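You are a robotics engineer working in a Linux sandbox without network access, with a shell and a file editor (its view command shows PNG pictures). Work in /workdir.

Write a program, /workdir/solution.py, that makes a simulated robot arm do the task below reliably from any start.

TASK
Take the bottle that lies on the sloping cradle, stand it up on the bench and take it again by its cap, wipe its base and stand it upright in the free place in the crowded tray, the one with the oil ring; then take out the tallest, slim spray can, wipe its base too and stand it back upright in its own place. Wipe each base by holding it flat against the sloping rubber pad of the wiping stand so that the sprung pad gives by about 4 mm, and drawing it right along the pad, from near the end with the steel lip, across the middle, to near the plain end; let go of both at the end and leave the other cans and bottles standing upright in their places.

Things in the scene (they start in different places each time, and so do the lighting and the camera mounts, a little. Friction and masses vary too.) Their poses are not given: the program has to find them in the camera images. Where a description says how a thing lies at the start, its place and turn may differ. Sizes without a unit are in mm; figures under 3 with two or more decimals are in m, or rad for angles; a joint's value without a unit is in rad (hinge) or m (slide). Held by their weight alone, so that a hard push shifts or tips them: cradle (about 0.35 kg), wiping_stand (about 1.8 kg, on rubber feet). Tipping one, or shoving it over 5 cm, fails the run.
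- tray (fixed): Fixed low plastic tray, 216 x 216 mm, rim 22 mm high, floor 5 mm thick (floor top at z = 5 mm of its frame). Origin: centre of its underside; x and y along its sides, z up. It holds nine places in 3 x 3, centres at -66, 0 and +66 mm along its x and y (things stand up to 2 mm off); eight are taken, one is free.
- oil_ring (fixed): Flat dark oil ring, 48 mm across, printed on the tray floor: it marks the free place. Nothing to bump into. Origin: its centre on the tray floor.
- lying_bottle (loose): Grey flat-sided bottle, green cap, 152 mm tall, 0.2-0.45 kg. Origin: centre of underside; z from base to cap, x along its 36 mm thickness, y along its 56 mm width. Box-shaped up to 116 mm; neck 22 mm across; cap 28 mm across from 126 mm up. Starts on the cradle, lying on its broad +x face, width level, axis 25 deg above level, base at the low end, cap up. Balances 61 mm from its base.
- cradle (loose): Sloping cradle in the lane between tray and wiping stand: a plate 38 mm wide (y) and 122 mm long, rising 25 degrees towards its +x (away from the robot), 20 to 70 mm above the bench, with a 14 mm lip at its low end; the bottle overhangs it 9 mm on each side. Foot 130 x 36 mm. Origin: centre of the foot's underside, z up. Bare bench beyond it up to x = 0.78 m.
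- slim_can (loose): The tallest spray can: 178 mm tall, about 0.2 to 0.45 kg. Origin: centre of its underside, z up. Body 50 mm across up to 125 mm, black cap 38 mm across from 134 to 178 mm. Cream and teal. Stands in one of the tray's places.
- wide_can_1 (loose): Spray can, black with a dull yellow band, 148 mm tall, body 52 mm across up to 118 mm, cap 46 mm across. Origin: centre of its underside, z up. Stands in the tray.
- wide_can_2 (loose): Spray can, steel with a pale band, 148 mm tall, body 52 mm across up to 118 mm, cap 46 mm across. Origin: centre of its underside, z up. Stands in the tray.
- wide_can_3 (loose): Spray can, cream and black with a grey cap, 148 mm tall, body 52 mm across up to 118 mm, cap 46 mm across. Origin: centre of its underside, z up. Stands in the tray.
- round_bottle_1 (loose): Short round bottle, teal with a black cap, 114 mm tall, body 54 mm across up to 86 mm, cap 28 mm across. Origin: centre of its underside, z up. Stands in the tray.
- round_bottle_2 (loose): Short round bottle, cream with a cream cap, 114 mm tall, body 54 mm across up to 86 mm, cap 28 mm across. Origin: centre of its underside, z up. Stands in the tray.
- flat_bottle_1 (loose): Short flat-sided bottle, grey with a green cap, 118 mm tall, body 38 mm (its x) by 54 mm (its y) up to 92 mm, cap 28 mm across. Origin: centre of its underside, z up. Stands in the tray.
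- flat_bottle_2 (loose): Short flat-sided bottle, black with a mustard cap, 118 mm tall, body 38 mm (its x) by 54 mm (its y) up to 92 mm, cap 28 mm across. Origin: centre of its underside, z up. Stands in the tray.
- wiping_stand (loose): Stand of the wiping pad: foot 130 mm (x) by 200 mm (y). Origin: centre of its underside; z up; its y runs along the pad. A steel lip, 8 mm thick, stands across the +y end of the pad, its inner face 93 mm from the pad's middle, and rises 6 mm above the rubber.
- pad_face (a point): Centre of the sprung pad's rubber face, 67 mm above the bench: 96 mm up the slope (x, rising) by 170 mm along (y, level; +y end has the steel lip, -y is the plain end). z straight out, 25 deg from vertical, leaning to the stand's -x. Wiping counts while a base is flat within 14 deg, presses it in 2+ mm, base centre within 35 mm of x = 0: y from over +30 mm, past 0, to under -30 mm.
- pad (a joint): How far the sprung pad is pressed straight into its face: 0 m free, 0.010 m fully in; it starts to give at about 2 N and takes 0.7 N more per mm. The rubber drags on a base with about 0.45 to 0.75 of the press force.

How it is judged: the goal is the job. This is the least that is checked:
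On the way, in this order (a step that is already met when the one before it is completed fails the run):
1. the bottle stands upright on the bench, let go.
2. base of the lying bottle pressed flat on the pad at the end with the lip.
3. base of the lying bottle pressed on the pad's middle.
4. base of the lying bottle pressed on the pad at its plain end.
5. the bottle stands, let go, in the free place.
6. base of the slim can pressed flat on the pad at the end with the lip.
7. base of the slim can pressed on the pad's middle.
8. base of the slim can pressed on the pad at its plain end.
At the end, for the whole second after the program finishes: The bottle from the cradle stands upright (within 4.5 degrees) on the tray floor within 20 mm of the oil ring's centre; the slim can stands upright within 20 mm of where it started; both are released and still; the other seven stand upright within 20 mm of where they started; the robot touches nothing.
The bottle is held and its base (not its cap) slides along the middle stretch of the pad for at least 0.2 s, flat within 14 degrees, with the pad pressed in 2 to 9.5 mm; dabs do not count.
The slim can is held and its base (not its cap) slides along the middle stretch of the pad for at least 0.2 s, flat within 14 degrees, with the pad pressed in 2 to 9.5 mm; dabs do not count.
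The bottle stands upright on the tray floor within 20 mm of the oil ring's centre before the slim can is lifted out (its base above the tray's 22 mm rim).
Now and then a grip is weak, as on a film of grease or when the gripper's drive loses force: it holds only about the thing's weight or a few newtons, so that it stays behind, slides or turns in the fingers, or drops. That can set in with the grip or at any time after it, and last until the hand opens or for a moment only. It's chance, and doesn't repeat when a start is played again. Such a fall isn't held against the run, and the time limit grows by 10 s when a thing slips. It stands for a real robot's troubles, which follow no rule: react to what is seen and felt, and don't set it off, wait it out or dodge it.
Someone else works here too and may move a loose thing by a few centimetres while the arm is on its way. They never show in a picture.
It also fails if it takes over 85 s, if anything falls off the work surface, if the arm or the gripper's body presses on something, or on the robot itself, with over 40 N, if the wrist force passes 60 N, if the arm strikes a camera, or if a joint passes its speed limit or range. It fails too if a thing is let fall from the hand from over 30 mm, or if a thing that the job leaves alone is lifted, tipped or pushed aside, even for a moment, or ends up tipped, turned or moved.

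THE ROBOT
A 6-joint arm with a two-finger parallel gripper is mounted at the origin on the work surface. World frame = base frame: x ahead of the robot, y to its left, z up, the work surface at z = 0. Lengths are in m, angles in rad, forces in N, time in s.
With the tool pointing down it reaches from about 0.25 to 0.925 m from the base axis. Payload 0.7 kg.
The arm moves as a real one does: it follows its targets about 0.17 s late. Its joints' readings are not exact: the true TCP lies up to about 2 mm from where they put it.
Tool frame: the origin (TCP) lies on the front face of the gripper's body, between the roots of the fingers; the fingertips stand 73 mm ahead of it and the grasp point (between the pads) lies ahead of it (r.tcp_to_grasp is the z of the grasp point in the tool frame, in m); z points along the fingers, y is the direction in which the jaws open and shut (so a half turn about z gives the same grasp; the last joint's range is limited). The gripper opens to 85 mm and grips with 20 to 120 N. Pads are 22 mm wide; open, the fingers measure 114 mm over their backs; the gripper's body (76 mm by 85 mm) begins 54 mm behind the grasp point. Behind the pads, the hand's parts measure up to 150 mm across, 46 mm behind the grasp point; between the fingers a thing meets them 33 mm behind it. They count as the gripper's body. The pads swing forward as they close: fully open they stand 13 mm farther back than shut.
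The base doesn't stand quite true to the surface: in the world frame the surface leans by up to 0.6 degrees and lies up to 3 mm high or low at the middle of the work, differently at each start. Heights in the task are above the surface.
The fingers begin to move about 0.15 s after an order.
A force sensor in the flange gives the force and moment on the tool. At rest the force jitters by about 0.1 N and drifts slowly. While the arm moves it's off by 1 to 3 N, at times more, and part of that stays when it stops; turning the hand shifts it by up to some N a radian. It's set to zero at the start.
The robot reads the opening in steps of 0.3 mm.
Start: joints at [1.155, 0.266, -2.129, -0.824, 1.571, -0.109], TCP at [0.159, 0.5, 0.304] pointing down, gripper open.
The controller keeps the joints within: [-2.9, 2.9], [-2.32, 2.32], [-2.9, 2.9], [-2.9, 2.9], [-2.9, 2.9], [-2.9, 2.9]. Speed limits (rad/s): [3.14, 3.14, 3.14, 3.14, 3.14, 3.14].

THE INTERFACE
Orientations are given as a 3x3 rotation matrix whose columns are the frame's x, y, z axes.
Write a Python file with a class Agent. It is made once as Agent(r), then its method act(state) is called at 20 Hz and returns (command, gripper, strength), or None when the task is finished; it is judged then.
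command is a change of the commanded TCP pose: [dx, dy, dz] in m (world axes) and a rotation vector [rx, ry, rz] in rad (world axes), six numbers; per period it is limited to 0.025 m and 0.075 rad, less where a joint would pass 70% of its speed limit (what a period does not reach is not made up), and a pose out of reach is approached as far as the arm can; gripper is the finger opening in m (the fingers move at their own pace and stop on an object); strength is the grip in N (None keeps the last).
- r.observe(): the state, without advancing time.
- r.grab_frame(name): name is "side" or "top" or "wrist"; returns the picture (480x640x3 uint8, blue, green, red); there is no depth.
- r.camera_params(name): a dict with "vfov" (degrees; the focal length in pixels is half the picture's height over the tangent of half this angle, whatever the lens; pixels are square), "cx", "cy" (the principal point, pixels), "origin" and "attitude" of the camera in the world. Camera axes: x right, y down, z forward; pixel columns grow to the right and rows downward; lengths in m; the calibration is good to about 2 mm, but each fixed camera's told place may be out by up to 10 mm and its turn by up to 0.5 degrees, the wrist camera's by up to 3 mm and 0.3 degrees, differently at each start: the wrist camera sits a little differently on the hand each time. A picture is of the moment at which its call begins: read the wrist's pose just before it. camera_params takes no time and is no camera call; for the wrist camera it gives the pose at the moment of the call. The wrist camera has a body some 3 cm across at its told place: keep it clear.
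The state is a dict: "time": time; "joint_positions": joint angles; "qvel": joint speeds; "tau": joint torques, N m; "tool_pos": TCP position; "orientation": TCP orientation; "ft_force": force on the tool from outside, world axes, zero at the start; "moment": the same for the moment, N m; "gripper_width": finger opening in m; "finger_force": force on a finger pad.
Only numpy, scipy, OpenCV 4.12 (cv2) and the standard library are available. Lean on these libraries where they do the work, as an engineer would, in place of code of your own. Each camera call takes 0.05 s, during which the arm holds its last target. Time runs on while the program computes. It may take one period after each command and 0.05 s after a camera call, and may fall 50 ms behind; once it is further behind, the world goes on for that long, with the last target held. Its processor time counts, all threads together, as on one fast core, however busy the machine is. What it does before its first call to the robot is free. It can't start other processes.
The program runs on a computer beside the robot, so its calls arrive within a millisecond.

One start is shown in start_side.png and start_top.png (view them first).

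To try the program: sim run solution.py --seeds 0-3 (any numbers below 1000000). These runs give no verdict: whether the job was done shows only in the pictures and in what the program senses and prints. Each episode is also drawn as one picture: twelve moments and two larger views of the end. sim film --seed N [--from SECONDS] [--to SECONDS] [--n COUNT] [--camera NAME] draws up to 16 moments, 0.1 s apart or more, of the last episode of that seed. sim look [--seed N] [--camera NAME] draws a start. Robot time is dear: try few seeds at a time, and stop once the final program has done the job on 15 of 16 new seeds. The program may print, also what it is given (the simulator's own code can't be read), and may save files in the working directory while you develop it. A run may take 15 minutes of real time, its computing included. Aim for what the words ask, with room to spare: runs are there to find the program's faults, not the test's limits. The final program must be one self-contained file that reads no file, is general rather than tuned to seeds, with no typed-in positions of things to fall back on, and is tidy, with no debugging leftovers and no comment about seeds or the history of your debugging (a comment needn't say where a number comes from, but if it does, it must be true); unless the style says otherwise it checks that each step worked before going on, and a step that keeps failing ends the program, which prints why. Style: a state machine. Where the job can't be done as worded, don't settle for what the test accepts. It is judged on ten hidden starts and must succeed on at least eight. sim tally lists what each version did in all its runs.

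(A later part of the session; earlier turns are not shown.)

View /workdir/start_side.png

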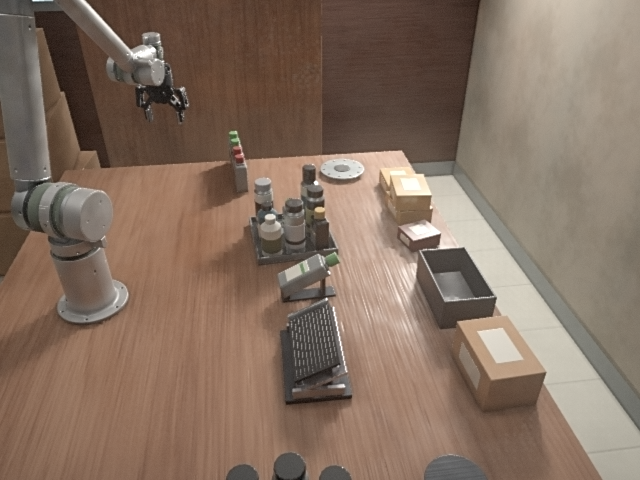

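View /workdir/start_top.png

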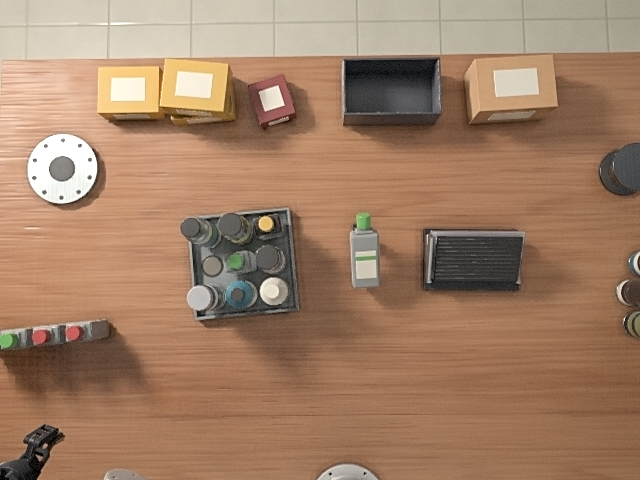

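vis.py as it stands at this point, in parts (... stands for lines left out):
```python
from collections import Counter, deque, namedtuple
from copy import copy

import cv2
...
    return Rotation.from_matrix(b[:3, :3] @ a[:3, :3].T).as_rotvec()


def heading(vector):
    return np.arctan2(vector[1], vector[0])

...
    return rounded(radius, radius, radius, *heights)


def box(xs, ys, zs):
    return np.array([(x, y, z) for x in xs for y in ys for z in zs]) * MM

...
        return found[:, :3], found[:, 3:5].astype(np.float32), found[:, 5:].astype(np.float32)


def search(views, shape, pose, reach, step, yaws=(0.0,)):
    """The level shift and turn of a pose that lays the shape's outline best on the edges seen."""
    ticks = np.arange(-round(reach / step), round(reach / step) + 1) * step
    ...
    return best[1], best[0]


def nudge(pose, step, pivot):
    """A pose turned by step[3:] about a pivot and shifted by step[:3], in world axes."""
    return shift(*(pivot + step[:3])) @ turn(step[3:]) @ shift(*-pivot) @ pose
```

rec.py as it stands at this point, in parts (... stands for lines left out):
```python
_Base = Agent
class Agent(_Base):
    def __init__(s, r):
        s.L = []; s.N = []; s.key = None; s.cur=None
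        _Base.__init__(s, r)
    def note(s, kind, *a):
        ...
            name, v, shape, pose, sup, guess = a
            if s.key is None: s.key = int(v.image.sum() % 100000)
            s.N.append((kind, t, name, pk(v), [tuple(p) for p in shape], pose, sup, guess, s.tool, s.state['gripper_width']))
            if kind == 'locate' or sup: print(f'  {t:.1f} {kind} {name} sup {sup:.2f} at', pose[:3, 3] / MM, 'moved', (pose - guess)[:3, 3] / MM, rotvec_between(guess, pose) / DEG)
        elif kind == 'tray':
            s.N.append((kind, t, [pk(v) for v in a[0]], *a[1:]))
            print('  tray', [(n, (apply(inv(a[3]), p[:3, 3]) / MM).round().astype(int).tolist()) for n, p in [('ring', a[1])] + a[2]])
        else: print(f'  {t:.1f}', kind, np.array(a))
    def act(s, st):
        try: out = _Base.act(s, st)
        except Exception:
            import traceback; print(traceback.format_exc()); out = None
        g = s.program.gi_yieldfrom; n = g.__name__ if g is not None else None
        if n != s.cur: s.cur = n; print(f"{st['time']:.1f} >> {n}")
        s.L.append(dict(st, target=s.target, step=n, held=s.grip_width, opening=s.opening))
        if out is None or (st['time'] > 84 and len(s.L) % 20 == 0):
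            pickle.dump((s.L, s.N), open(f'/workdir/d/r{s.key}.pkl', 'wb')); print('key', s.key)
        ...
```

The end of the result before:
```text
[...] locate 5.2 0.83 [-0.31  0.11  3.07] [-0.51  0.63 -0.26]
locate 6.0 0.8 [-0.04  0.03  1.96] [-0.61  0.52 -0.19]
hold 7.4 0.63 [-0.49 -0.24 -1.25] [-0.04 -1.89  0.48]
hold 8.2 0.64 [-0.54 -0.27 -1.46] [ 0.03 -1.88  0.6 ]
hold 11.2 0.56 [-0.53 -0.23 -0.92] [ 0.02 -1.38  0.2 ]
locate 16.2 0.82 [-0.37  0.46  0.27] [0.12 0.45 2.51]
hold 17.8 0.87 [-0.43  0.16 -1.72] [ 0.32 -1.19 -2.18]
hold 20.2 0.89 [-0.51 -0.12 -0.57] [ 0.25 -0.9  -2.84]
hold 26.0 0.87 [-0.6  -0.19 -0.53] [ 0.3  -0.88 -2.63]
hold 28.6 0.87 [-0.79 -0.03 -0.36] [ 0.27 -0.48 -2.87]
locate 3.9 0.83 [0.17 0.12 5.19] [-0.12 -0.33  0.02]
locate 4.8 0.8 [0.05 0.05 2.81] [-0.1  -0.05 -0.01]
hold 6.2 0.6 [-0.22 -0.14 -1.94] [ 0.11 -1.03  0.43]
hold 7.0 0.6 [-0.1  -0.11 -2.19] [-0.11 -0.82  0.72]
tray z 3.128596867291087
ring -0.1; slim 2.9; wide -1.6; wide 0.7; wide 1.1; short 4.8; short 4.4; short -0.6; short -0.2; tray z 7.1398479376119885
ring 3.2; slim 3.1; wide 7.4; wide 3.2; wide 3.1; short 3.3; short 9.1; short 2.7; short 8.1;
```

```bash
cd /workdir; python3 - <<'E'
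import re
s=open('vis.py').read()
a=s.index('def search(');b=s.index('def nudge(')
s=s[:a]+'''def best_match(views, shape, poses, offsets, step):
    """Of the poses, each shifted by any of the offsets (a step apart), the one whose outline lies
    best on the edges seen, and how well it does."""
    best = -np.inf, poses[0]
    for pose in poses:
        total, count = np.zeros(len(offsets)), 10
        for view in views:
            points, normals, cues = view.outline(shape, pose, 10.0)
            if len(points):
                world = apply(pose, points)
                span = 0.4 * step * view.focal / np.linalg.norm(world.mean(0) - view.pose[:3, 3])
                strength = view.edge_strength(view.project(world + offsets[:, None]), normals, cues, max(span, 2.0))
                total += np.tanh(strength).sum(1)
                count += len(points)
        if total.max() / count > best[0]:
            best = total.max() / count, shift(*offsets[total.argmax()]) @ pose
    return best[1], best[0]


def search(views, shape, pose, reach, step, yaws=(0,)):
    """The best match among level shifts of a pose and turns of it (degrees) about the shape's middle."""
    ticks = np.arange(-round(reach / step), round(reach / step) + 1) * step
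    offsets = np.array([(x, y, 0) for x in ticks for y in ticks])
    middle = apply(pose, shape[-1].points.mean(0))
    poses = [nudge(pose, np.r_[0, 0, 0, 0, 0, yaw * DEG], middle) for yaw in yaws]
    return best_match(views, shape, poses, offsets, step)


'''+s[b:]
s=s.replace('''def heading(vector):''','''def angle_between(a, b):
    return np.arccos(np.clip(a[:3] @ b[:3], -1, 1))


def heading(vector):''')
s=s.replace('''def box(xs''','''def against_anything(shape):
    return [part._replace(cue=ANY) if part.cue == ON_BENCH else part for part in shape]


def box(xs''')
open('vis.py','w').write(s)

s=open('part2.py').read()
a=s.index('# A thing to be wiped');b=s.index('BOTTLE_ON_CRADLE')
s=s[:a]+'''# A thing to be wiped. cap_hold is the height on it of the grasp point when it is held by its cap.
Thing = namedtuple("Thing", "name shape height cap_width cap_hold balance half_x half_y")
BOTTLE = Thing("bottle", [Part(cylinder(13.7, 127, 152), GREEN),
                          Part(np.vstack([rounded(16, 26, 3.5, 0, 114.5), rounded(18, 28, 5.5, 2, 112.5)]), ON_BENCH)],
               0.152, 0.028, 0.142, 0.064, 0.018, 0.028)
CAN = Thing("slim can", [Part(cylinder(18.5, 134, 178), ANY), Part(cylinder(25, 0, 125), ON_BENCH)],
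            0.178, 0.038, 0.157, 0.078, 0.025, 0.025)
'''+s[b:]
s=s.replace('''"short": Kind(4, 14, 116, 29, 98)}''','''"short": Kind(4, 14, 116, 29, 98),
         "bottle": Kind(0, 14, 152, 30, 120)}''')
s=s.replace('''def distance_to(''','''def middle_of(thing):
    return Z * thing.balance


def distance_to(''')
s=s.replace('''def find_footprints''','''def corners_of(block):
    return apply(block.pose, rounded(block.half_x, block.half_y, block.radius, 0, block.top))


def block_around(points, top):
    centre, size, angle = cv2.minAreaRect(points[:, :2].astype(np.float32))
    return Block(planar(*centre, 0, angle * DEG), size[0] / 2 / MM, size[1] / 2 / MM, 0, top)


def find_footprints''')
s=s.replace('''            centre, size, angle = cv2.minAreaRect(grid[contour[:, 0, 1], contour[:, 0, 0], :2].astype(np.float32))
            clutter.append(Block(planar(*centre, 0, angle * DEG), size[0] / 2 / MM, size[1] / 2 / MM, 0, 160))
''','''            clutter.append(block_around(grid[contour[:, 0, 1], contour[:, 0, 0]], 160))
''')
a=s.index('def read_tray');b=s.index('# ---------------------------------------------------------------- the arm')
s=s[:a]+'''def read_tray(views, tray):
    """What stands in each of the tray's nine places: a list of (kind, pose), the ring first."""
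    places = [tray @ shift(i * TRAY_PITCH, j * TRAY_PITCH, TRAY_FLOOR) for i in (-1, 0, 1) for j in (-1, 0, 1)]
    names = ["ring"] + [name for name, kind in KINDS.items() for _ in range(kind.count)]
    shapes = {name: [Part(cylinder(kind.cap_radius - 0.5, kind.height), ANY)]
              for name, kind in KINDS.items() if kind.count}
    shapes["ring"] = RING
    fits = {name: [search(views, shape, place, 3 * MM, 1.5 * MM) for place in places]
            for name, shape in shapes.items()}
    scores = np.array([[score for _, score in fits[name]] for name in names])
    contents = []
    for row, place in zip(*linear_sum_assignment(scores, maximize=True)):
        name = names[row]
        if scores[row, place] < 0.25:
            raise Setback(f"the tray's contents are unclear: no {name}")
        pose, _ = refine(views, shapes[name], fits[name][place][0], level_slack(3 * MM, 8 * MM, 0), (3, 2, 2))
        contents.append((name, pose))
    floor = np.median([pose[2, 3] for name, pose in contents if name != "short"])
    return [(name, refine(views, shapes[name], raised(pose, floor - pose[2, 3]), level_slack(3 * MM, 0, 0), (2, 2))[0])
            for name, pose in contents]


def likeness(view, thing, pose):
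    """How far the colours inside a thing's outline are its own, from 0 to 1."""
    cap, body = (view.cues[view.silhouette([apply(pose, part.points)]) > view.hidden] for part in thing.shape)
    if min(len(cap), len(body)) < 30:
        return 0.0
    cap_fits = cap[:, 2] > 0.15 if thing is BOTTLE else (cap[:, 1] < 0.55) & (cap[:, 0] < 7)
    return cap_fits.mean() * (body[:, 1] < 0.6).mean()


def postures(thing, centre, yaw):
    """Ways a thing may have come to rest with its middle over a point on the bench."""
    about_middle = shift(*-middle_of(thing))
    found = [planar(*centre, yaw + extra * DEG) for extra in ((0, 45, 90, 135) if thing is BOTTLE else (0,))]
    sides = [(0, thing.half_x)] + [(np.pi / 2, thing.half_y)] * (thing is BOTTLE)
    for (roll, half), end, slope in product(sides, (0, np.pi), (0, SLOPE, -SLOPE)):
        height = half + abs(np.sin(slope)) * thing.balance
        found.append(raised(planar(*centre, yaw + end), height) @ turn(Y * (np.pi / 2 - slope))
                     @ turn(Z * roll) @ about_middle)
    return found


def find_stray(views, thing, blocks, level, guesses):
    """The pose of a thing that is at one of the guesses, or that makes a patch on the bench which
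    none of the blocks explains; None if there is no such thing."""
    view, shape = views[0], against_anything(thing.shape)
    unknown = view.hidden | view.silhouette([corners_of(block) for block in blocks], 4)
    patches = cv2.morphologyEx(((view.cues[..., 1] < 0.5) > unknown).astype(np.uint8), cv2.MORPH_OPEN, np.ones((7, 7)))
    _, labels, stats, centres = cv2.connectedComponentsWithStats(patches)
    areas = stats[:, cv2.CC_STAT_AREA] * ((view.pose[2, 3] - level) / view.focal / MM) ** 2
    guesses = list(guesses)
    for label in [i for i in np.argsort(-areas) if i and 900 < areas[i] < 16000][:2]:
        moments = cv2.moments((labels == label).astype(np.uint8))
        lie = 0.5 * np.arctan2(2 * moments["mu11"], moments["mu20"] - moments["mu02"])
        centre, ahead = (view.on_level(centres[label] + far * np.r_[np.cos(lie), np.sin(lie)], level + 0.04)
                         for far in (0, 10))
        guesses += postures(thing, centre - Z * 0.04, heading(ahead - centre))
    rough = [search([view], shape, guess, 0.03, 5 * MM, (-12, 0, 12))[0] for guess in guesses]
    best = 0.3, None
    for pose in sorted(rough, key=lambda pose: -likeness(view, thing, pose))[:8]:
        standing = pose[2, 2] > 0.95
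        slack = np.diag([10 * MM, 10 * MM, (3 if standing else 10) * MM, 6 * DEG, 6 * DEG, 10 * DEG])
        pose, _ = best_match(views, shape, [pose], np.outer(np.arange(-3, 4) * 0.015 * (not standing),
                                                            pose[:3, 3] - view.pose[:3, 3]), 5 * MM)
        pose, support = refine(views, shape, pose, slack, (10, 8, 6, 4, 3, 2), middle_of(thing))
        score = support * np.mean([likeness(each, thing, pose) for each in views])
        if score > best[0] and apply(pose, points_of(thing))[:, 2].min() > level - 0.012:
            best = score, pose
    return best[1]


def fit_in_hand(view, thing, guess, wide):
    """The pose of a held thing in the tool frame, in which the view is given, and its support. A wide
    search covers sliding and turning between the pads."""
    shape, pads = against_anything(thing.shape), Z * 0.054
    if wide:
        poses = [nudge(guess, np.r_[0, 0, 0, 0, pitch * DEG, 0], pads) for pitch in range(-48, 49, 3)]
        offsets = np.array([(x, 0, z) for x in range(-18, 19, 3) for z in range(-15, 28, 3)]) * MM
        guess, _ = best_match([view], shape, poses, offsets, 2 * MM)
    slack = np.diag([4 * MM, 1.5 * MM, 4 * MM, 1 * DEG, 4 * DEG, 0])
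    slack[5, 3:] = guess[:3, 2] * 3 * DEG * (thing is BOTTLE)
    pose, support = refine([view], shape, guess, slack, (8, 6, 4, 3, 2), apply(inv(guess), pads))
    return pose, support * min(1.0, likeness(view, thing, pose) / 0.5)


'''+s[b:]
s=s.replace("JOINT_RANGE = np.array([2.8, 2.2, 2.7, 2.8, 2.7, 2.8])","JOINT_RANGE = np.array([2.8, 2.2, 2.72, 2.8, 2.75, 2.82])")
open('part2.py','w').write(s)
E
sed -i 's/^from copy import copy/from copy import copy\nfrom itertools import product/' vis.py
cat > part3.py <<'E'


# ---------------------------------------------------------------- the job

class Setback(Exception):
    """A step did not work out."""


class Slip(Setback):
    """The thing in the hand has moved in the fingers, or left them."""


class Blocked(Setback):
    """A move has met something."""


class Missing(Setback):
    """The thing being worked on is not where it should be."""


# Limits of a move: m/s, m/s2, rad/s, rad/s2.
Pace = namedtuple("Pace", "speed acceleration spin spin_up")
EMPTY, LOADED = Pace(0.45, 2.2, 1.4, 6.0), Pace(0.40, 1.2, 1.2, 3.5)
CAREFUL, STROKE = Pace(0.16, 0.7, 0.6, 2.0), Pace(0.07, 0.3, 0.6, 2.0)
JOINT_SPEED = 1.8
GRIP_FORCE = 100.0
CAP_ROOM = 18 * MM      # how much wider than a cap the fingers open
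MAX_TRIES = 4

# The thing in the hand: its pose in the tool frame when gripped and now, the opening it was gripped
# at, and the tool pose it was taken from.
Hold = namedtuple("Hold", "seat pose width origin")


class Agent:
    """A state machine. Each state is a generator that yields commands and returns the next state.

    survey > map_tray > take_by_body > stand_on_bench > take_by_cap > wipe > put_in_tray > check_placed,
    and from take_by_cap again for the can. A setback leads to rescue while something is held, to find
    when the thing is missing, and otherwise to another try of the same state."""

    def __init__(self, robot):
        self.robot = robot
        self.state = None
        self.target = None              # the commanded tool pose
        self.opening = FULLY_OPEN       # the commanded finger opening
        self.camera_error = np.zeros(3)
        self.tray = self.stand = self.cradle = None
        self.clutter, self.contents = [], []
        self.thing = BOTTLE             # the thing being worked on
        self.pose = None                # where it was last known to be
        self.hold = None
        self.watch_grip = False
        self.home = None                # the pose it is to have in the tray
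        self.hand_at_home = None        # the hand's heading there
        self.wiped = False
        self.program = self.run()

    def act(self, state):
        self.state = state
        command = next(self.program, None)
        return None if command is None else (command, self.opening, GRIP_FORCE)

    def run(self):
        self.target = self.tool
        step, failures = self.survey, Counter()
        while step is not None:
            try:
                step = yield from step()
            except Setback as setback:
                name = f"{step.__name__} ({self.thing.name})"
                print(f"{self.state['time']:.1f} s, {name}: {setback}")
                failures[name] += 1
                if failures[name] >= MAX_TRIES:
                    print(f"Giving up: {name} keeps failing: {setback}.")
                    return
                if self.hold is not None:
                    step = self.rescue if isinstance(setback, Slip) else self.after_backing_off(step)
                elif isinstance(setback, Missing):
                    step = self.find
                else:
                    step = self.after_backing_off(step)
        print(f"{self.state['time']:.1f} s: both are wiped and stand in their places.")

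    def note(self, *a):
        pass

    # ------------------------------------------------------------ sensing

    @property
    def tool(self):
        return frame(self.state["orientation"], self.state["tool_pos"])

    @property
    def force(self):
        return np.array(self.state["ft_force"])

    @property
    def level(self):
        """The height of the bench."""
        return self.tray[2, 3]

    def look(self, camera="wrist"):
        """A picture, in which the fingers are marked as hiding what lies behind them."""
        self.state = self.robot.observe()
        params = self.robot.camera_params(camera)
        view = View(self.robot.grab_frame(camera), params, frame(params["attitude"], params["origin"]))
        if camera == "wrist":
            view.pose[:3, 3] += self.tool[:3, :3] @ self.camera_error
            clouds = finger_clouds(self.state["gripper_width"])
            view.hidden |= view.silhouette([apply(self.tool, cloud) for cloud in clouds], 6)
        return view

    def locate_thing(self, reach):
        """Find the thing again near where it was; returns by how much that has changed."""
        view, thing, guess = self.look(), self.thing, self.pose
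        shape = against_anything(thing.shape)
        yaws = (0,) if thing is CAN and guess[2, 2] > 0.9 else range(-12, 13, 4)
        if self.in_tray(guess):
            pose, _ = search([view], shape, guess, min(reach, 9 * MM), 1.5 * MM, yaws)
        else:
            pose, _ = search([view], thing.shape, guess, reach, 4 * MM, yaws)
        slack = np.diag([6 * MM, 6 * MM, 2 * MM, 0.5 * DEG, 0.5 * DEG, 5 * DEG * (len(yaws) > 1)])
        pose, support = refine([view], shape, pose, slack, (8, 6, 4, 3, 2), middle_of(thing))
        self.note("locate", thing.name, view, shape, pose, support * likeness(view, thing, pose), guess)
        if support < 0.5 or likeness(view, thing, pose) < 0.5:
            raise Missing(f"the {thing.name} is not where it was expected")
        self.pose = pose
        return np.linalg.norm(apply(pose, middle_of(thing)) - apply(guess, middle_of(thing)))

    def locate_stand(self, view):
        """Find the wiping stand again near where it was; returns by how much that has changed."""
        guess = self.stand
        pose, _ = search([view], STAND, guess, 0.06, 4 * MM, range(-12, 13, 4))
        pose, support = refine([view], STAND, pose, level_slack(6 * MM, 2 * MM, 4 * DEG))
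        self.note("locate", "stand", view, STAND, pose, support, guess)
        if support < 0.3:
            raise Setback("the wiping stand is not where it was expected")
        self.stand = pose
        return np.linalg.norm((pose - guess)[:3, 3])

    def measure_hold(self):
        """Measure how the thing sits in the hand. Returns a picture of what lies beyond it."""
        view = self.look()
        local = copy(view)
        local.pose = inv(self.tool) @ view.pose
        pose, support = fit_in_hand(local, self.thing, self.hold.pose, wide=False)
        if support < 0.7:
            other, other_support = fit_in_hand(local, self.thing, self.hold.pose, wide=True)
            if other_support > support + 0.08:
                pose, support = other, other_support
        self.note("hold", self.thing.name, local, against_anything(self.thing.shape), pose, support, self.hold.seat)
        if support < 0.3:
            raise Slip("it is no longer seen in the fingers")
        self.hold = self.hold._replace(pose=pose)
        self.pose = self.tool @ pose
        view.hidden = view.hidden | view.silhouette([apply(self.pose, points_of(self.thing))], 6)
        return view

    def check_hold(self):
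        """As measure_hold, but the thing must still sit as it was gripped."""
        view = self.measure_hold()
        pads = Z * self.robot.tcp_to_grasp
        slid = np.linalg.norm(apply(self.hold.pose @ inv(self.hold.seat), pads) - pads)
        turned = angle_between(self.hold.pose[:, 2], self.hold.seat[:, 2])
        if slid > 5 * MM or turned > 5 * DEG:
            raise Slip(f"it has slid {slid / MM:.0f} mm and turned {turned / DEG:.0f} degrees in the fingers")
        return view

    def in_tray(self, pose):
        return abs(apply(inv(self.tray), pose[:3, 3])[:2]).max() < 0.108

    # ------------------------------------------------------------ planning

    def blocks(self, without=(), stray=0):
        """Everything that stands on the bench, with stray mm added around what others may have moved."""
        found = {"tray": [Block(self.tray, 108, 108, 0, 22)],
                 "stand": [Block(self.stand, 65 + stray, 101 + stray, 0, 14),
                           Block(self.stand, 48 + stray, 101 + stray, 0, 62),
                           Block(self.stand @ shift(0.018), 42 + stray, 101 + stray, 0, 96)],
                 "cradle": [Block(self.cradle, 66 + stray, 20 + stray, 0, 36),
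                            Block(self.cradle @ shift(0.02), 46 + stray, 20 + stray, 0, 74)],
                 "clutter": self.clutter + [Block(shift(1.0), 220, 900, 0, 150)],
                 "contents": [], "thing": []}
        for name, pose in self.contents:
            _, cap, height, body, shoulder = KINDS[name]
            found["contents"] += [Block(pose, cap, cap, cap, height), Block(pose, body, body, body, shoulder)]
        if self.hold is None and self.pose is not None:
            points = apply(self.pose, points_of(self.thing))
            found["thing"] = [block_around(points, points[:, 2].max() / MM)]
        return [block for name, blocks in found.items() if name not in without for block in blocks]

    def clearance(self, joints, blocks, opening, load=None):
        """The least room that arm, hand and load have at any of a list of joint positions."""
        if any(q is None for q in joints):
            return -np.inf
        poses, spheres = zip(*map(forward, joints))
        hand = hand_points(opening)
        hand, arm = np.vstack([apply(pose, hand) for pose in poses]), np.vstack(spheres)
        room = min(distance_to(blocks, hand).min(), hand[:, 2].min() - self.level + 5 * MM,
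                   min(distance_to(blocks, arm).min(), arm[:, 2].min()) - 0.06,
                   distance_to([BASE_COLUMN], np.vstack([hand, arm])).min() - 0.06)
        if load is not None:
            points = apply(load, points_of(self.thing)[::2])
            room = min(room, distance_to(blocks, np.vstack([apply(pose, points) for pose in poses])).min())
        return room

    def effort(self, pose, start=None):
        """Roughly how long it takes to get to a pose, plus a penalty for a folded elbow or straight wrist."""
        q = inverse(pose)
        if q is None:
            return np.inf
        change = abs(q - (self.state["joint_positions"] if start is None else start))
        return change.max() + 0.2 * change.sum() + 6 * max(-q[2] - 2.5, 0) + 4 * max(abs(q[4] - np.pi / 2) - 1.0, 0)

    def camera_over(self, point, height):
        """The tool pose that puts the wrist camera above a point, seeing it clear of the fingers."""
        params = self.robot.camera_params("wrist")
        mount = inv(self.tool) @ frame(params["attitude"], params["origin"])
        camera = planar(point[0], point[1], height, -np.pi / 2) @ POINT_DOWN @ turn(-X * 4 * DEG)
        return camera @ inv(mount)

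    def cap_grip(self, roll):
        return grip_pose(self.thing.cap_hold, self.robot.tcp_to_grasp, roll)

    def plan_home(self, place):
        """Choose how thing and hand are turned in the tray so that both have the most room."""
        blocks = self.blocks(without=("tray", "stand", "cradle", "clutter", "thing"))
        body = self.thing.shape[-1].points * (1, 1, 0)
        self.home = max((place @ turn(Z * yaw * DEG) for yaw in (0, 90)),
                        key=lambda pose: distance_to(blocks, apply(pose, body)).min())
        hand = hand_points(self.thing.cap_width + CAP_ROOM)

        def merit(yaw):
            tool = planar(*place[:3, 3], yaw) @ self.cap_grip(0)
            return min(distance_to(blocks, apply(tool, hand)).min(), 0.016) - 0.002 * abs(yaw)

        self.hand_at_home = max(np.arange(-90, 91, 7.5) * DEG, key=merit)
        self.note("plan", self.hand_at_home / DEG, merit(self.hand_at_home) / MM, heading(self.home[:, 0]) / DEG)

    def plan_standing(self, in_hand, start):
        """The handiest tool pose at which a thing held so stands upright on bare bench, or None."""
        blocks = self.blocks(without=("thing",), stray=25)
        spots = np.array([(x, y, self.level) for x in np.arange(0.18, 0.73, 0.03) for y in np.arange(-0.4, 0.41, 0.05)])
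        spots = spots[(distance_to(blocks, spots) > 0.075) & (np.hypot(*spots.T[:2]) > 0.34)]
        spots = sorted(spots, key=lambda spot: np.linalg.norm(spot - start[:3, 3]))
        joints, grip = inverse(start), inv(in_hand)
        for batch in (spots[:16], spots[16::2]):
            tools = [planar(*spot, yaw * DEG) @ grip for spot in batch for yaw in range(0, 360, 15)]
            efforts = np.array([self.effort(tool, joints) for tool in tools])
            for i in np.argsort(efforts)[:min(np.isfinite(efforts).sum(), 80)]:
                tool = tools[i]
                poses = tool, backed(tool, 0.06), raised(tool, 0.1), raised(backed(tool, 0.06), 0.12)
                if self.clearance([inverse(pose) for pose in poses], blocks, FULLY_OPEN) > 0.018:
                    return tool
        return None

    def plan_body_grip(self):
        """A grip from above across the lying thing from which it can be stood up, the width it closes
        on and the opening to come in with."""
        thing, blocks = self.thing, self.blocks(without=("thing",))
        roll = heading(-self.pose[2, :2])
        width, depth = 2 * thing.half_y, 0.056
        if thing is BOTTLE:
            quarter = round(roll / (np.pi / 2))
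            roll = quarter * np.pi / 2
            width, depth = (2 * thing.half_x, 0.067) if quarter % 2 else (width, 0.06)
        opening = min(width + 0.03, FULLY_OPEN)
        for lean, beyond, flip in product((65, 75, 85), (0, 0.018, 0.034), (0, np.pi)):
            grip = grip_pose(thing.balance + beyond, depth, roll, lean * DEG) @ turn(Z * flip)
            tool = self.pose @ grip
            joints = [inverse(pose) for pose in (tool, backed(tool, 0.04), backed(tool, 0.1), raised(tool, 0.06))]
            if self.clearance(joints, blocks, opening) > 2 * MM and self.plan_standing(inv(grip), tool) is not None:
                return grip, width, opening
        raise Missing(f"the {thing.name} lies where it cannot be gripped")

    # ------------------------------------------------------------ moving

    def command(self, pose):
        """One period: order a pose, then see that the fingers still press on what they hold."""
        step = np.r_[pose[:3, 3] - self.target[:3, 3], rotvec_between(self.target, pose)]
        self.target = pose
        yield step
        if self.watch_grip:
            if abs(self.state["gripper_width"] - self.hold.width) > 4 * MM:
                raise Slip("the fingers have lost their hold")
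            if self.state["finger_force"] < 0.25 * GRIP_FORCE:
                raise Slip("the grip has lost its force")

    def wait(self, seconds):
        """Hold still; returns the mean force."""
        forces = []
        for _ in range(round(seconds / PERIOD)):
            yield from self.command(self.target)
            forces.append(self.force)
        return np.mean(forces, 0)

    def settle(self):
        for _ in range(12):
            yield from self.command(self.target)
            if abs(np.array(self.state["qvel"])).max() < 0.025:
                break

    def halt(self):
        """Take the commanded pose back to where the arm is."""
        start, gap = self.target, self.tool[:3, 3] - self.target[:3, 3]
        count = int(np.linalg.norm(gap) / 0.022) + 1
        for i in range(count):
            yield from self.command(shift(*gap * (i + 1) / count) @ start)

    def follow(self, path, pace, limit=20.0):
        """Run smoothly along path(0..1); stop if the force changes by more than the limit."""
        knots = [path(s) for s in np.linspace(0, 1, 7)]
        joints = [inverse(pose) for pose in knots]
        if any(q is None for q in joints):
            raise Setback("the way leads out of reach")
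        length = 6 * max(np.linalg.norm(b[:3, 3] - a[:3, 3]) for a, b in zip(knots, knots[1:]))
        angle = 6 * max(np.linalg.norm(rotvec_between(a, b)) for a, b in zip(knots, knots[1:]))
        sweep = 6 * abs(np.diff(joints, axis=0)).max()
        cruise = max(length / pace.speed, angle / pace.spin, sweep / JOINT_SPEED)
        if cruise < 1e-4:
            return
        push = max(length / pace.acceleration, angle / pace.spin_up)
        ramp = min(push / cruise, np.sqrt(push))
        count = int(np.ceil((push / ramp + ramp) / PERIOD))
        times = (np.arange(count) + 0.5) * PERIOD
        speeds = np.minimum(np.minimum(times, count * PERIOD - times), ramp)
        before = deque([self.force], 10)
        for s in np.cumsum(speeds) / speeds.sum():
            yield from self.command(path(s))
            if np.linalg.norm(self.force - np.median(before, 0)) > limit:
                yield from self.halt()
                raise Blocked("something is in the way")
            before.append(self.force)

    def slide(self, goal, pace, limit=20.0):
        """Move in a straight line."""
        start = self.target
        step = np.r_[goal[:3, 3] - start[:3, 3], rotvec_between(start, goal)]
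        yield from self.follow(lambda s: nudge(start, s * step, start[:3, 3]), pace, limit)

    def travel(self, goal):
        """Move in joint space, going over the top of whatever is in the way, and come to rest."""
        blocks, start = self.blocks(), self.target
        opening = max(self.opening, self.state["gripper_width"])
        load = None if self.hold is None else self.hold.pose
        ends = [self.clearance([inverse(pose)], blocks, opening, load) for pose in (start, goal)]
        for height in np.arange(min(start[2, 3], goal[2, 3]), 0.6, 0.025):
            stops = [raised(pose, max(height - pose[2, 3], 0)) for pose in (start, goal)]
            first, last = map(inverse, stops)
            if first is not None and last is not None:
                room = self.clearance(np.linspace(first, last, 16), blocks, opening, load)
                if room > np.clip(min(ends) - 2 * MM, 0.012, 0.02):
                    break
        else:
            raise Setback("there is no clear way there")
        pace = EMPTY if load is None else LOADED
        yield from self.slide(stops[0], pace)
        yield from self.follow(lambda s: forward(first + s * (last - first))[0], pace)
        yield from self.slide(goal, pace)
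        yield from self.settle()

    def feel(self, direction, distance, threshold, speed=0.014):
        """Creep along a direction until something pushes back. Returns the force before the touch."""
        start, recent = self.target, deque([self.force], 12)
        for gone in np.arange(1, distance / (speed * PERIOD)) * speed * PERIOD:
            yield from self.command(shift(*direction * gone) @ start)
            free = np.median(recent, 0)
            if (free - self.force) @ direction > threshold:
                yield from self.halt()
                return free
            recent.append(self.force)
        raise Setback("nothing is felt where the surface should be")

    def lower_onto(self, tool):
        """Bring the held thing down until it rests, which is expected at the given tool pose."""
        if self.target[2, 3] > tool[2, 3] + 7 * MM:
            yield from self.slide(raised(tool, 7 * MM), CAREFUL, limit=4.5)
        yield from self.settle()
        yield from self.feel(-Z, 0.025, 1.8)
        self.note("touch", (self.tool[2, 3] - tool[2, 3]) / MM)

    def set_fingers(self, opening):
        self.opening = opening
        widths = deque(maxlen=3)
        for i in range(40):
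            yield from self.command(self.target)
            widths.append(self.state["gripper_width"])
            if abs(widths[-1] - opening) < 2 * MM or (i > 5 and np.ptp(widths) < 0.4 * MM):
                break

    def close_on(self, width):
        """Grip the thing, which is that wide between the fingers."""
        opening = self.opening
        yield from self.set_fingers(0.0)
        found = self.state["gripper_width"]
        if not -5 * MM < found - width < 3 * MM:
            yield from self.set_fingers(opening)
            raise Missing(f"the fingers closed to {found / MM:.0f} mm, not {width / MM:.0f} mm")
        seat = inv(self.tool) @ self.pose
        self.hold = Hold(seat, seat, found, self.target)
        self.measure_hold()
        self.hold = self.hold._replace(seat=self.hold.pose)
        self.watch_grip = True

    def let_go(self):
        """Open the fingers and draw them back from the thing."""
        opening = min(self.hold.width + (CAP_ROOM + 2 * MM if self.hold.width < 0.045 else 0.03), FULLY_OPEN)
        self.pose, self.hold, self.watch_grip = self.tool @ self.hold.pose, None, False
        yield from self.set_fingers(opening)
        yield from self.slide(backed(self.target, 0.065), LOADED)

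    # ------------------------------------------------------------ states

    def survey(self):
        """Find the things from above, and how the wrist camera sits from where it sees the fingers."""
        yield from self.wait(PERIOD)
        (self.tray, self.stand, self.cradle), self.clutter = find_footprints(self.look("top"))
        view = self.look()
        view.pose = inv(self.tool) @ view.pose
        view.hidden[4:430, 4:-4] = 0
        fingers = [open_fingertip(1), open_fingertip(-1)]
        seen, _ = search([view], fingers, np.eye(4), 4 * MM, 0.5 * MM)
        seen, support = refine([view], fingers, seen, np.diag([3, 3, 1, 0, 0, 0])[:3] * MM)
        self.note("locate", "fingers", view, fingers, seen, support, np.eye(4))
        if support > 0.35:
            self.camera_error = -seen[:3, 3] * (1, 1, 0)
        return self.map_tray

    def map_tray(self):
        """Look at the tray from two places and tell what stands where."""
        views = []
        for aside in (0.05, -0.05):
            yield from self.travel(self.camera_over(self.tray[:3, 3] + Y * aside, 0.5))
            views.append(self.look())
        tray, _ = search(views[:1], TRAY, self.tray, 0.039, 3 * MM, range(-4, 5, 2))
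        tray, support = refine(views, TRAY, tray, level_slack(8 * MM, 3 * MM, 4 * DEG))
        self.note("locate", "tray", views[0], TRAY, tray, support, self.tray)
        if support < 0.4:
            raise Setback("the tray's rim is not to be seen")
        (_, ring), *self.contents = read_tray(views, tray)
        tray[2, 3] = ring[2, 3] - TRAY_FLOOR
        self.note("tray", views, ring, self.contents, tray)
        overhead_error = shift(*(tray - self.tray)[:3, 3])
        self.tray, self.stand, self.cradle = tray, overhead_error @ self.stand, overhead_error @ self.cradle
        self.pose = self.cradle @ BOTTLE_ON_CRADLE
        self.plan_home(ring)
        return self.take_by_body

    def hover(self, grip, standoff):
        """Hold the hand off the thing and line it up until a fresh look shows that it has not moved."""
        yield from self.travel(backed(self.pose @ grip, standoff))
        for _ in range(4):
            if self.locate_thing(0.056) < 6 * MM:
                return
            yield from self.slide(backed(self.pose @ grip, standoff), LOADED)
            yield from self.settle()
        raise Missing(f"the {self.thing.name} keeps moving")

    def take_by_body(self):
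        """Grip the lying thing across its body, near where it balances, and lift it."""
        grip, width, self.opening = self.plan_body_grip()
        cradle = inv(self.pose) @ self.cradle
        on_cradle = self.thing is BOTTLE and np.linalg.norm((cradle @ BOTTLE_ON_CRADLE)[:3, 3]) < 5 * MM
        yield from self.hover(grip, 0.095)
        if on_cradle:
            self.cradle = self.pose @ cradle
        yield from self.slide(backed(self.pose @ grip, 0.045), LOADED)
        yield from self.slide(self.pose @ grip, CAREFUL, limit=7.0)
        yield from self.settle()
        yield from self.close_on(width)
        yield from self.slide(raised(self.target, 0.022), CAREFUL)
        yield from self.settle()
        self.check_hold()
        return self.stand_on_bench

    def stand_on_bench(self):
        """Turn the held thing upright over bare bench, set it down and let go."""
        for _ in range(3):
            tool = self.plan_standing(self.hold.pose, self.target)
            if tool is None:
                break
            yield from self.travel(raised(tool, 0.025))
            self.measure_hold()
            if angle_between(self.pose[:, 2], Z) < 6 * DEG:
                break
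        self.watch_grip = False
        lowest = apply(self.target @ self.hold.pose, points_of(self.thing))[:, 2].min()
        with suppress(Blocked):
            yield from self.lower_onto(raised(self.target, self.level - lowest))
        yield from self.let_go()
        if angle_between(self.pose[:, 2], Z) > 10 * DEG:
            raise Missing("it could not be put down upright")
        self.pose = planar(*self.pose[:3, 3], heading(self.pose[:, 0]))
        return self.take_by_cap

    def take_by_cap(self):
        """Grip the standing thing by its cap from above, turned as it is needed in the tray, and lift it."""
        thing, roll = self.thing, self.hand_at_home - heading(self.home[:, 0])
        if thing is CAN:
            roll = self.hand_at_home - heading(self.pose[:, 0])
        grips = [self.cap_grip(roll + half) for half in (0, np.pi)]
        grip = grips[0] if thing is CAN and self.in_tray(self.pose) else min(
            grips, key=lambda grip: self.effort(self.pose @ grip))
        self.opening = thing.cap_width + CAP_ROOM
        yield from self.hover(grip, 0.06)
        yield from self.slide(backed(self.pose @ grip, 0.045), CAREFUL)
        yield from self.slide(self.pose @ grip, CAREFUL, limit=5.0)
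        yield from self.settle()
        yield from self.close_on(thing.cap_width)
        yield from self.slide(raised(self.target, 0.015), CAREFUL)
        yield from self.settle()
        self.check_hold()
        if self.in_tray(self.pose):
            yield from self.slide(raised(self.target, self.over_tray() - self.pose[2, 3]), CAREFUL)
            yield from self.settle()
            self.check_hold()
        return self.put_in_tray if self.wiped else self.wipe

    def over_tray(self):
        """The height at which a carried base clears everything in the tray."""
        return max(pose[2, 3] + KINDS[name].height * MM for name, pose in self.contents) + 0.022

    def on_pad(self, along, above):
        """The tool pose that holds the base flat over the pad, with the jaws along the stroke."""
        grip = inv(self.hold.pose)
        return self.stand @ PAD_FACE @ shift(0, along, above) @ turn(-Z * heading(grip[:, 0])) @ grip

    def wipe(self):
        """Press the base on the pad near the lip and draw it to near the plain end."""
        yield from self.travel(self.on_pad(0.03, 0.065))
        self.locate_stand(self.check_hold())
        for _ in range(3):
            yield from self.slide(self.on_pad(WIPE_FROM, 0.02), LOADED, limit=6.0)
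            yield from self.settle()
            if self.locate_stand(self.check_hold()) < 6 * MM:
                break
        normal = (self.stand @ PAD_FACE)[:3, 2]
        yield from self.slide(self.on_pad(WIPE_FROM, 0.007), CAREFUL, limit=6.0)
        yield from self.settle()
        free = yield from self.feel(-normal, 0.022, 1.4)
        self.note("touch", (self.tool[:3, 3] - self.on_pad(WIPE_FROM, 0)[:3, 3]) @ normal / MM)
        yield from self.slide(shift(*-normal * PRESS) @ self.target, CAREFUL)
        yield from self.wait(0.3)
        press = ((yield from self.wait(0.15)) - free) @ normal
        self.note("press", press)
        if not PAD_PRELOAD + 1 * MM * PAD_RATE < press < PAD_PRELOAD + 8 * MM * PAD_RATE:
            raise Setback(f"the pad pushes back with {press:.1f} N")
        deeper = np.clip((PAD_PRELOAD - press) / PAD_RATE + PRESS, -1 * MM, 1 * MM)
        yield from self.slide(shift(*-normal * deeper) @ self.target, CAREFUL)
        yield from self.slide(shift(*self.stand[:3, 1] * (WIPE_TO - WIPE_FROM)) @ self.target, STROKE, limit=10.0)
        yield from self.settle()
        pressed = yield from self.wait(0.1)
        self.check_hold()
        yield from self.slide(shift(*normal * 0.02) @ self.target, CAREFUL)
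        yield from self.settle()
        press = (pressed - (yield from self.wait(0.1))) @ normal
        self.note("press", press)
        self.wiped = press > PAD_PRELOAD + 1 * MM * PAD_RATE
        self.check_hold()
        if not self.wiped:
            raise Setback(f"the stroke ended with a press of only {press:.1f} N")
        return self.put_in_tray

    def at_home(self):
        """The tool pose that puts the held thing in its place."""
        grip = inv(self.hold.pose)
        if self.thing is CAN:
            return planar(*self.home[:3, 3], self.hand_at_home - heading(grip[:, 0])) @ grip
        return min((self.home @ turn(Z * half) @ grip for half in (0, np.pi)),
                   key=lambda pose: abs(wrap(heading(pose[:, 0]) - self.hand_at_home)))

    def put_in_tray(self):
        """Lower the thing into its place and let go."""
        above = self.over_tray() - self.home[2, 3]
        yield from self.travel(raised(self.at_home(), above))
        self.check_hold()
        yield from self.slide(raised(self.at_home(), above), CAREFUL)
        yield from self.lower_onto(self.at_home())
        yield from self.let_go()
        return self.check_placed

    def check_placed(self):
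        """See that the thing stands in its place, and go on to the can or finish."""
        yield from self.settle()
        self.locate_thing(9 * MM)
        if np.linalg.norm((self.pose - self.home)[:2, 3]) > 12 * MM:
            raise Missing("it stands off its place")
        return self.next_thing

    def next_thing(self):
        yield from self.wait(PERIOD)
        if self.thing is CAN:
            return None
        slim = next(pose for name, pose in self.contents if name == "slim")
        self.contents = [entry for entry in self.contents if entry[0] != "slim"] + [("bottle", self.pose)]
        self.thing, self.pose, self.wiped = CAN, slim, False
        self.plan_home(slim)
        return self.take_by_cap

    def after_backing_off(self, step):
        def back_off():
            yield from self.settle()
            if self.hold is not None and self.in_tray(self.target @ self.hold.pose):
                rise = self.over_tray() - (self.target @ self.hold.pose)[2, 3]
                yield from self.slide(raised(self.target, max(rise, 0)), CAREFUL)
            else:
                yield from self.slide(backed(self.target, 0.04), CAREFUL)
            return step
        return back_off

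    def rescue(self):
        """After a slip: put the thing down to be gripped afresh or, if it is gone, look for it."""
        self.watch_grip = False
        yield from self.settle()
        try:
            if abs(self.state["gripper_width"] - self.hold.width) > 6 * MM:
                raise Slip("it has left the fingers")
            self.measure_hold()
        except Slip as slip:
            print(f"{self.state['time']:.1f} s: {slip}")
            yield from self.let_go()
            return self.find
        lowest = apply(self.pose, points_of(self.thing))[:, 2].min()
        over_origin = np.linalg.norm((self.target - self.hold.origin)[:2, 3]) < 5 * MM
        over_home = np.linalg.norm((self.pose - self.home)[:2, 3]) < 8 * MM and self.pose[2, 2] > np.cos(4 * DEG)
        if self.in_tray(self.pose) and (over_home or lowest < self.over_tray() - 0.02):
            drop = lowest - self.home[2, 3]
        elif over_origin and not self.in_tray(self.pose):
            drop = lowest - apply(self.hold.origin @ self.hold.seat, points_of(self.thing))[:, 2].min()
        else:
            yield from self.slide(raised(self.target, 0.02 * (lowest < 0.11)), CAREFUL)
            return self.stand_on_bench
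        with suppress(Setback):
            yield from self.lower_onto(raised(self.target, -drop))
        yield from self.let_go()
        return self.find

    def find(self):
        """Look for the thing from above, first around where it was last, and go on from how it is."""
        self.opening = FULLY_OPEN if not self.in_tray(self.target) else self.opening
        yield from self.slide(raised(self.target, max(0.3 - self.target[2, 3], 0)), LOADED)
        self.opening = FULLY_OPEN
        last = apply(self.pose, middle_of(self.thing))
        last *= np.clip(np.hypot(*last[:2]), 0.42, 0.7) / np.hypot(*last[:2])
        guesses = [self.home, planar(*self.pose[:2, 3], self.level, heading(self.pose[:, 0])), self.pose]
        if self.thing is BOTTLE:
            guesses.append(self.cradle @ BOTTLE_ON_CRADLE)
        sweep = [self.tray[:3, 3], self.stand[:3, 3]] + [np.array([0.4, y, 0]) for y in (-0.25, 0, 0.25)]
        for spot in [last] + sorted(sweep, key=lambda spot: np.linalg.norm(spot - last)):
            views = []
            for aside in (0.04, -0.04):
                yield from self.travel(self.camera_over(spot + Y * aside, 0.5))
                views.append(self.look())
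            blocks = self.blocks(without=("thing",)) + [BASE_COLUMN]
            pose = find_stray(views, self.thing, blocks, self.level, guesses)
            self.note("find", views, pose, blocks, guesses, self.level, self.thing.name)
            if pose is not None:
                break
        else:
            raise Missing(f"the {self.thing.name} is nowhere to be seen")
        self.pose = pose
        if pose[2, 2] < np.cos(25 * DEG):
            return self.take_by_body
        if pose[2, 2] > np.cos(4 * DEG):
            self.pose = planar(*pose[:3, 3], heading(pose[:, 0]))
            if self.wiped and np.linalg.norm((pose - self.home)[:2, 3]) < 10 * MM:
                return self.next_thing
        return self.take_by_cap
E
sed -i 's/^from copy import copy/from contextlib import suppress\nfrom copy import copy/' vis.py
sed -i 's/^FULLY_OPEN = 0.085/BASE_COLUMN = Block(np.eye(4), 80, 80, 80, 330)\nFULLY_OPEN = 0.085/' part2.py
python3 - <<'E'
s=open('rec.py').read()
s=s.replace("        else: print(f'  {t:.1f}', kind","""        elif kind == 'find':
            s.N.append((kind, t, [pk(v) for v in a[0]], a[1], [tuple(b) for b in a[2]], *a[3:]))
            print(f'  {t:.1f} find', None if a[1] is None else (a[1][:3,3]/MM, a[1][:3,2].round(2).tolist()))
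        else: print(f'  {t:.1f}', kind""")
s=s.replace("""            if kind == 'locate' or sup: print(f'  {t:.1f} {kind} {name} sup {sup:.2f} at', pose[:3, 3] / MM, 'moved', (pose - guess)[:3, 3] / MM, rotvec_between(guess, pose) / DEG)""",
"""            d = (pose - guess)[:3, 3] / MM; w = rotvec_between(guess, pose) / DEG
            s.say(f'{kind[0]}:{name[:3]} {sup:.2f} {np.linalg.norm(d):.0f}mm {np.linalg.norm(w):.0f}d')""")
s=s.replace("""            print('  tray', [(n, (apply(inv(a[3]), p[:3, 3]) / MM).round().astype(int).tolist()) for n, p in [('ring', a[1])] + a[2]])\n""","")
s=s.replace("else: print(f'  {t:.1f}', kind, np.array(a))","else: s.say(f'{kind} {np.array(a)}')")
s=s.replace("""print(f"{st['time']:.1f} >> {n}")""","""print(s.line); s.line = f"{st['time']:.1f} {n}" """)
s=s.replace("s.cur=None","s.cur=None; s.line=''").replace("    def note(","    def say(s, x): s.line += ' | ' + x\n    def note(")
s=s.replace("held=s.grip_width","held=s.hold is not None")
open('rec.py','w').write(s)
E
sh mk.sh; sim run dev.py --seeds 0,2,3,4 2>&1 | grep -v drawn
```

```text
seed 0: ran (52.83 s, 0.98 s of it while the program computed)
  peaks (forces smoothed over 0.04 s; joint_speed as a share of its limit): {'wrist_N': 9.76, 'joint_speed': 0.52}
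  printed:
    
    0.0 survey | l:fin 0.52 3mm 0d
    0.1 map_tray | l:tra 0.75 9mm 0d | plan [45.  14.4 -8.1]
    2.6 take_by_body | l:bot 0.72 7mm 2d | h:bot 0.57 2mm 1d | h:bot 0.56 1mm 1d
    6.3 stand_on_bench | h:bot 0.66 1mm 1d | touch [-2.2]
    12.3 take_by_cap | l:bot 0.55 2mm 0d | h:bot 0.79 1mm 0d | h:bot 0.77 1mm 0d
    17.2 wipe | h:bot 0.85 0mm 1d | l:sta 0.58 4mm 3d | h:bot 0.84 0mm 1d | l:sta 0.56 0mm 0d | touch [-2.1] | press [3.8] | h:bot 0.79 0mm 1d | press [4.7] | h:bot 0.82 0mm 1d
    25.4 put_in_tray | h:bot 0.76 1mm 0d | touch [-0.4]
    31.4 check_placed | l:bot 0.61 0mm 1d
    31.8 next_thing | plan [37.5 13.9 81.9]
    31.9 take_by_cap | l:sli 0.80 1mm 0d | h:sli 0.90 2mm 1d | h:sli 0.84 1mm 0d | h:sli 0.81 1mm 1d
    36.5 wipe | h:sli 0.84 1mm 0d | l:sta 0.59 1mm 0d | h:sli 0.83 1mm 0d | l:sta 0.56 1mm 0d | touch [-4.9] | press [3.7] | h:sli 0.82 1mm 0d | press [4.5] | h:sli 0.81 1mm 0d
    45.1 put_in_tray | h:sli 0.80 1mm 0d | touch [-1.3]
    51.1 check_placed | l:sli 0.80 1mm 0d
    51.5 s: both are wiped and stand in their places.
    51.4 next_thing
    key 27239
seed 2: ran (53.76 s, 1.26 s of it while the program computed)
  peaks (forces smoothed over 0.04 s; joint_speed as a share of its limit): {'wrist_N': 14.08, 'joint_speed': 0.5}; upsets: ['wiping_stand was moved 19 mm at 7.6 s']
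  printed:
    
    0.0 survey | l:fin 0.51 3mm 0d
    0.1 map_tray | l:tra 0.78 7mm 1d | plan [ 0. 16. 83.]
    2.6 take_by_body | l:bot 0.67 5mm 1d | h:bot 0.60 2mm 1d | h:bot 0.63 0mm 0d
    6.5 stand_on_bench | h:bot 0.56 3mm 2d | touch [-4.2]
    12.1 take_by_cap | l:bot 0.65 4mm 0d | h:bot 0.79 1mm 0d | h:bot 0.79 1mm 0d
    17.5 wipe | h:bot 0.82 1mm 0d | l:sta 0.48 11mm 1d | h:bot 0.82 1mm 0d | l:sta 0.49 8mm 0d | h:bot 0.83 0mm 0d | l:sta 0.53 3mm 0d | touch [-0.6] | press [3.7] | h:bot 0.82 1mm 1d | press [4.9] | h:bot 0.83 1mm 1d
    26.3 put_in_tray | h:bot 0.75 1mm 0d | touch [2.5]
    32.5 check_placed | l:bot 0.59 0mm 0d
    32.8 next_thing | plan [37.5 12.5 -7. ]
    32.9 take_by_cap | l:sli 0.71 1mm 0d | h:sli 0.90 2mm 1d | h:sli 0.84 1mm 0d | h:sli 0.88 1mm 0d
    37.8 wipe | h:sli 0.83 1mm 0d | l:sta 0.59 0mm 0d | h:sli 0.84 1mm 0d | l:sta 0.57 0mm 0d | touch [-4.8] | press [3.7] | h:sli 0.85 1mm 0d | press [4.7] | h:sli 0.82 1mm 0d
    46.2 put_in_tray | h:sli 0.85 1mm 0d | touch [-2.7]
    52.1 check_placed | l:sli 0.77 2mm 0d
    52.5 s: both are wiped and stand in their places.
    52.4 next_thing
    key 24707
seed 3: ran (56.9 s, 0.8 s of it while the program computed)
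  peaks (forces smoothed over 0.04 s; joint_speed as a share of its limit): {'wrist_N': 13.09, 'joint_speed': 0.47}; upsets: ['wiping_stand was moved 25 mm at 1.7 s']
  printed:
    
    0.0 survey | l:fin 0.50 2mm 0d
    0.1 map_tray | l:tra 0.70 3mm 2d | plan [45.   8.4 91.6]
    3.9 take_by_body | l:bot 0.68 5mm 3d | l:bot 0.69 0mm 0d | h:bot 0.60 3mm 1d | h:bot 0.60 0mm 0d
    8.5 stand_on_bench | h:bot 0.63 2mm 1d | touch [-3.1]
    14.6 take_by_cap | l:bot 0.33 4mm 2d | h:bot 0.58 2mm 2d | h:bot 0.56 0mm 0d
    19.3 wipe | h:bot 0.84 3mm 1d | l:sta 0.52 30mm 2d | h:bot 0.83 3mm 1d | l:sta 0.48 3mm 0d | touch [-1.3] | press [3.9] | h:bot 0.85 4mm 1d | press [15.6] | h:bot 0.85 3mm 1d
    28.8 put_in_tray | h:bot 0.76 1mm 1d | touch [-1.]
    35.0 check_placed | l:bot 0.68 2mm 1d
    35.3 next_thing | plan [ 0.  16.   1.6]
    35.4 take_by_cap | l:sli 0.82 1mm 0d | h:sli 0.70 4mm 2d | h:sli 0.72 1mm 0d | h:sli 0.87 2mm 1d
    40.4 wipe | h:sli 0.77 1mm 0d | l:sta 0.58 1mm 0d | h:sli 0.82 2mm 0d | l:sta 0.53 0mm 0d | touch [-4.8] | press [3.8] | h:sli 0.78 1mm 0d | press [4.7] | h:sli 0.82 1mm 0d
    49.2 put_in_tray | h:sli 0.85 1mm 0d | touch [-2.3]
    55.2 check_placed | l:sli 0.75 3mm 0d
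    55.6 s: both are wiped and stand in their places.
    55.5 next_thing
    key 26782
seed 4: ran (82.19 s, 2.59 s of it while the program computed)
  peaks (forces smoothed over 0.04 s; joint_speed as a share of its limit): {'wrist_N': 36.9, 'joint_speed': 0.52}
  printed:
    
    0.0 survey | l:fin 0.53 1mm 0d
    0.1 map_tray | l:tra 0.78 8mm 1d | plan [ 0.  16.  83.2]
    6.2 s, take_by_body (bottle): something is in the way
    2.5 take_by_body | l:bot 0.54 4mm 1d | h:bot 0.52 4mm 1d
    6.9 s, back_off (bottle): something is in the way
    7.7 s, back_off (bottle): something is in the way
    6.2 back_off
    10.5 s, take_by_body (bottle): the fingers have lost their hold
    10.1 take_by_body
    10.8 s: it has left the fingers
    10.5 rescue
      13.3 find (array([418.5, -31. ,  20.6]), [0.87, -0.05, 0.49])
    11.4 find
    14.8 s, take_by_body (bottle): the bottle is not where it was expected
    13.3 take_by_body | l:bot 0.27 9mm 3d
      17.1 find (array([420.1, -33.9,  32.3]), [0.88, -0.03, 0.47])
    14.8 find
    17.1 take_by_body | l:bot 0.49 3mm 1d | h:bot 0.51 6mm 4d | h:bot 0.54 0mm 1d
    21.1 stand_on_bench | h:bot 0.47 4mm 1d | touch [1.9]
    31.6 s, take_by_cap (bottle): the grip has lost its force
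    26.6 take_by_cap | l:bot 0.41 6mm 3d | h:bot 0.76 1mm 1d
    31.6 rescue | h:bot 0.75 4mm 1d | touch [2.2]
      35.4 find (array([ 325.8, -250.7,   -1.4]), [0.02, 0.0, 1.0])
    33.2 find
    38.7 s, take_by_cap (bottle): the grip has lost its force
    35.4 take_by_cap | l:bot 0.45 3mm 3d | h:bot 0.76 1mm 1d
    38.7 rescue | h:bot 0.69 12mm 1d | touch [2.]
      42.5 find (array([ 324.3, -248.2,   -1.2]), [0.02, 0.0, 1.0])
    40.3 find
    42.5 take_by_cap | l:bot 0.43 2mm 1d | h:bot 0.73 1mm 0d | h:bot 0.76 1mm 1d
    46.1 wipe | h:bot 0.84 2mm 1d | l:sta 0.55 6mm 3d | h:bot 0.84 3mm 2d | l:sta 0.53 1mm 0d | touch [-3.4] | press [3.3] | h:bot 0.77 3mm 1d | press [16.3] | h:bot 0.80 2mm 1d
    54.3 put_in_tray | h:bot 0.78 2mm 1d | touch [-1.3]
    60.5 check_placed | l:bot 0.43 3mm 1d
    60.8 next_thing | plan [37.5 12.7 -6.8]
    60.9 take_by_cap | l:sli 0.80 1mm 0d | h:sli 0.87 1mm 0d | h:sli 0.87 0mm 0d | h:sli 0.84 1mm 0d
    66.1 wipe | h:sli 0.82 1mm 0d | l:sta 0.59 1mm 0d | h:sli 0.84 1mm 0d | l:sta 0.56 1mm 0d | touch [-6.2] | press [4.4] | h:sli 0.83 1mm 0d | press [6.2] | h:sli 0.85 0mm 0d
    74.6 put_in_tray | h:sli 0.85 1mm 0d | touch [-1.3]
    80.4 check_placed | l:sli 0.80 2mm 0d
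    80.9 s: both are wiped and stand in their places.
    80.8 next_thing
    key 40917
4 run
```

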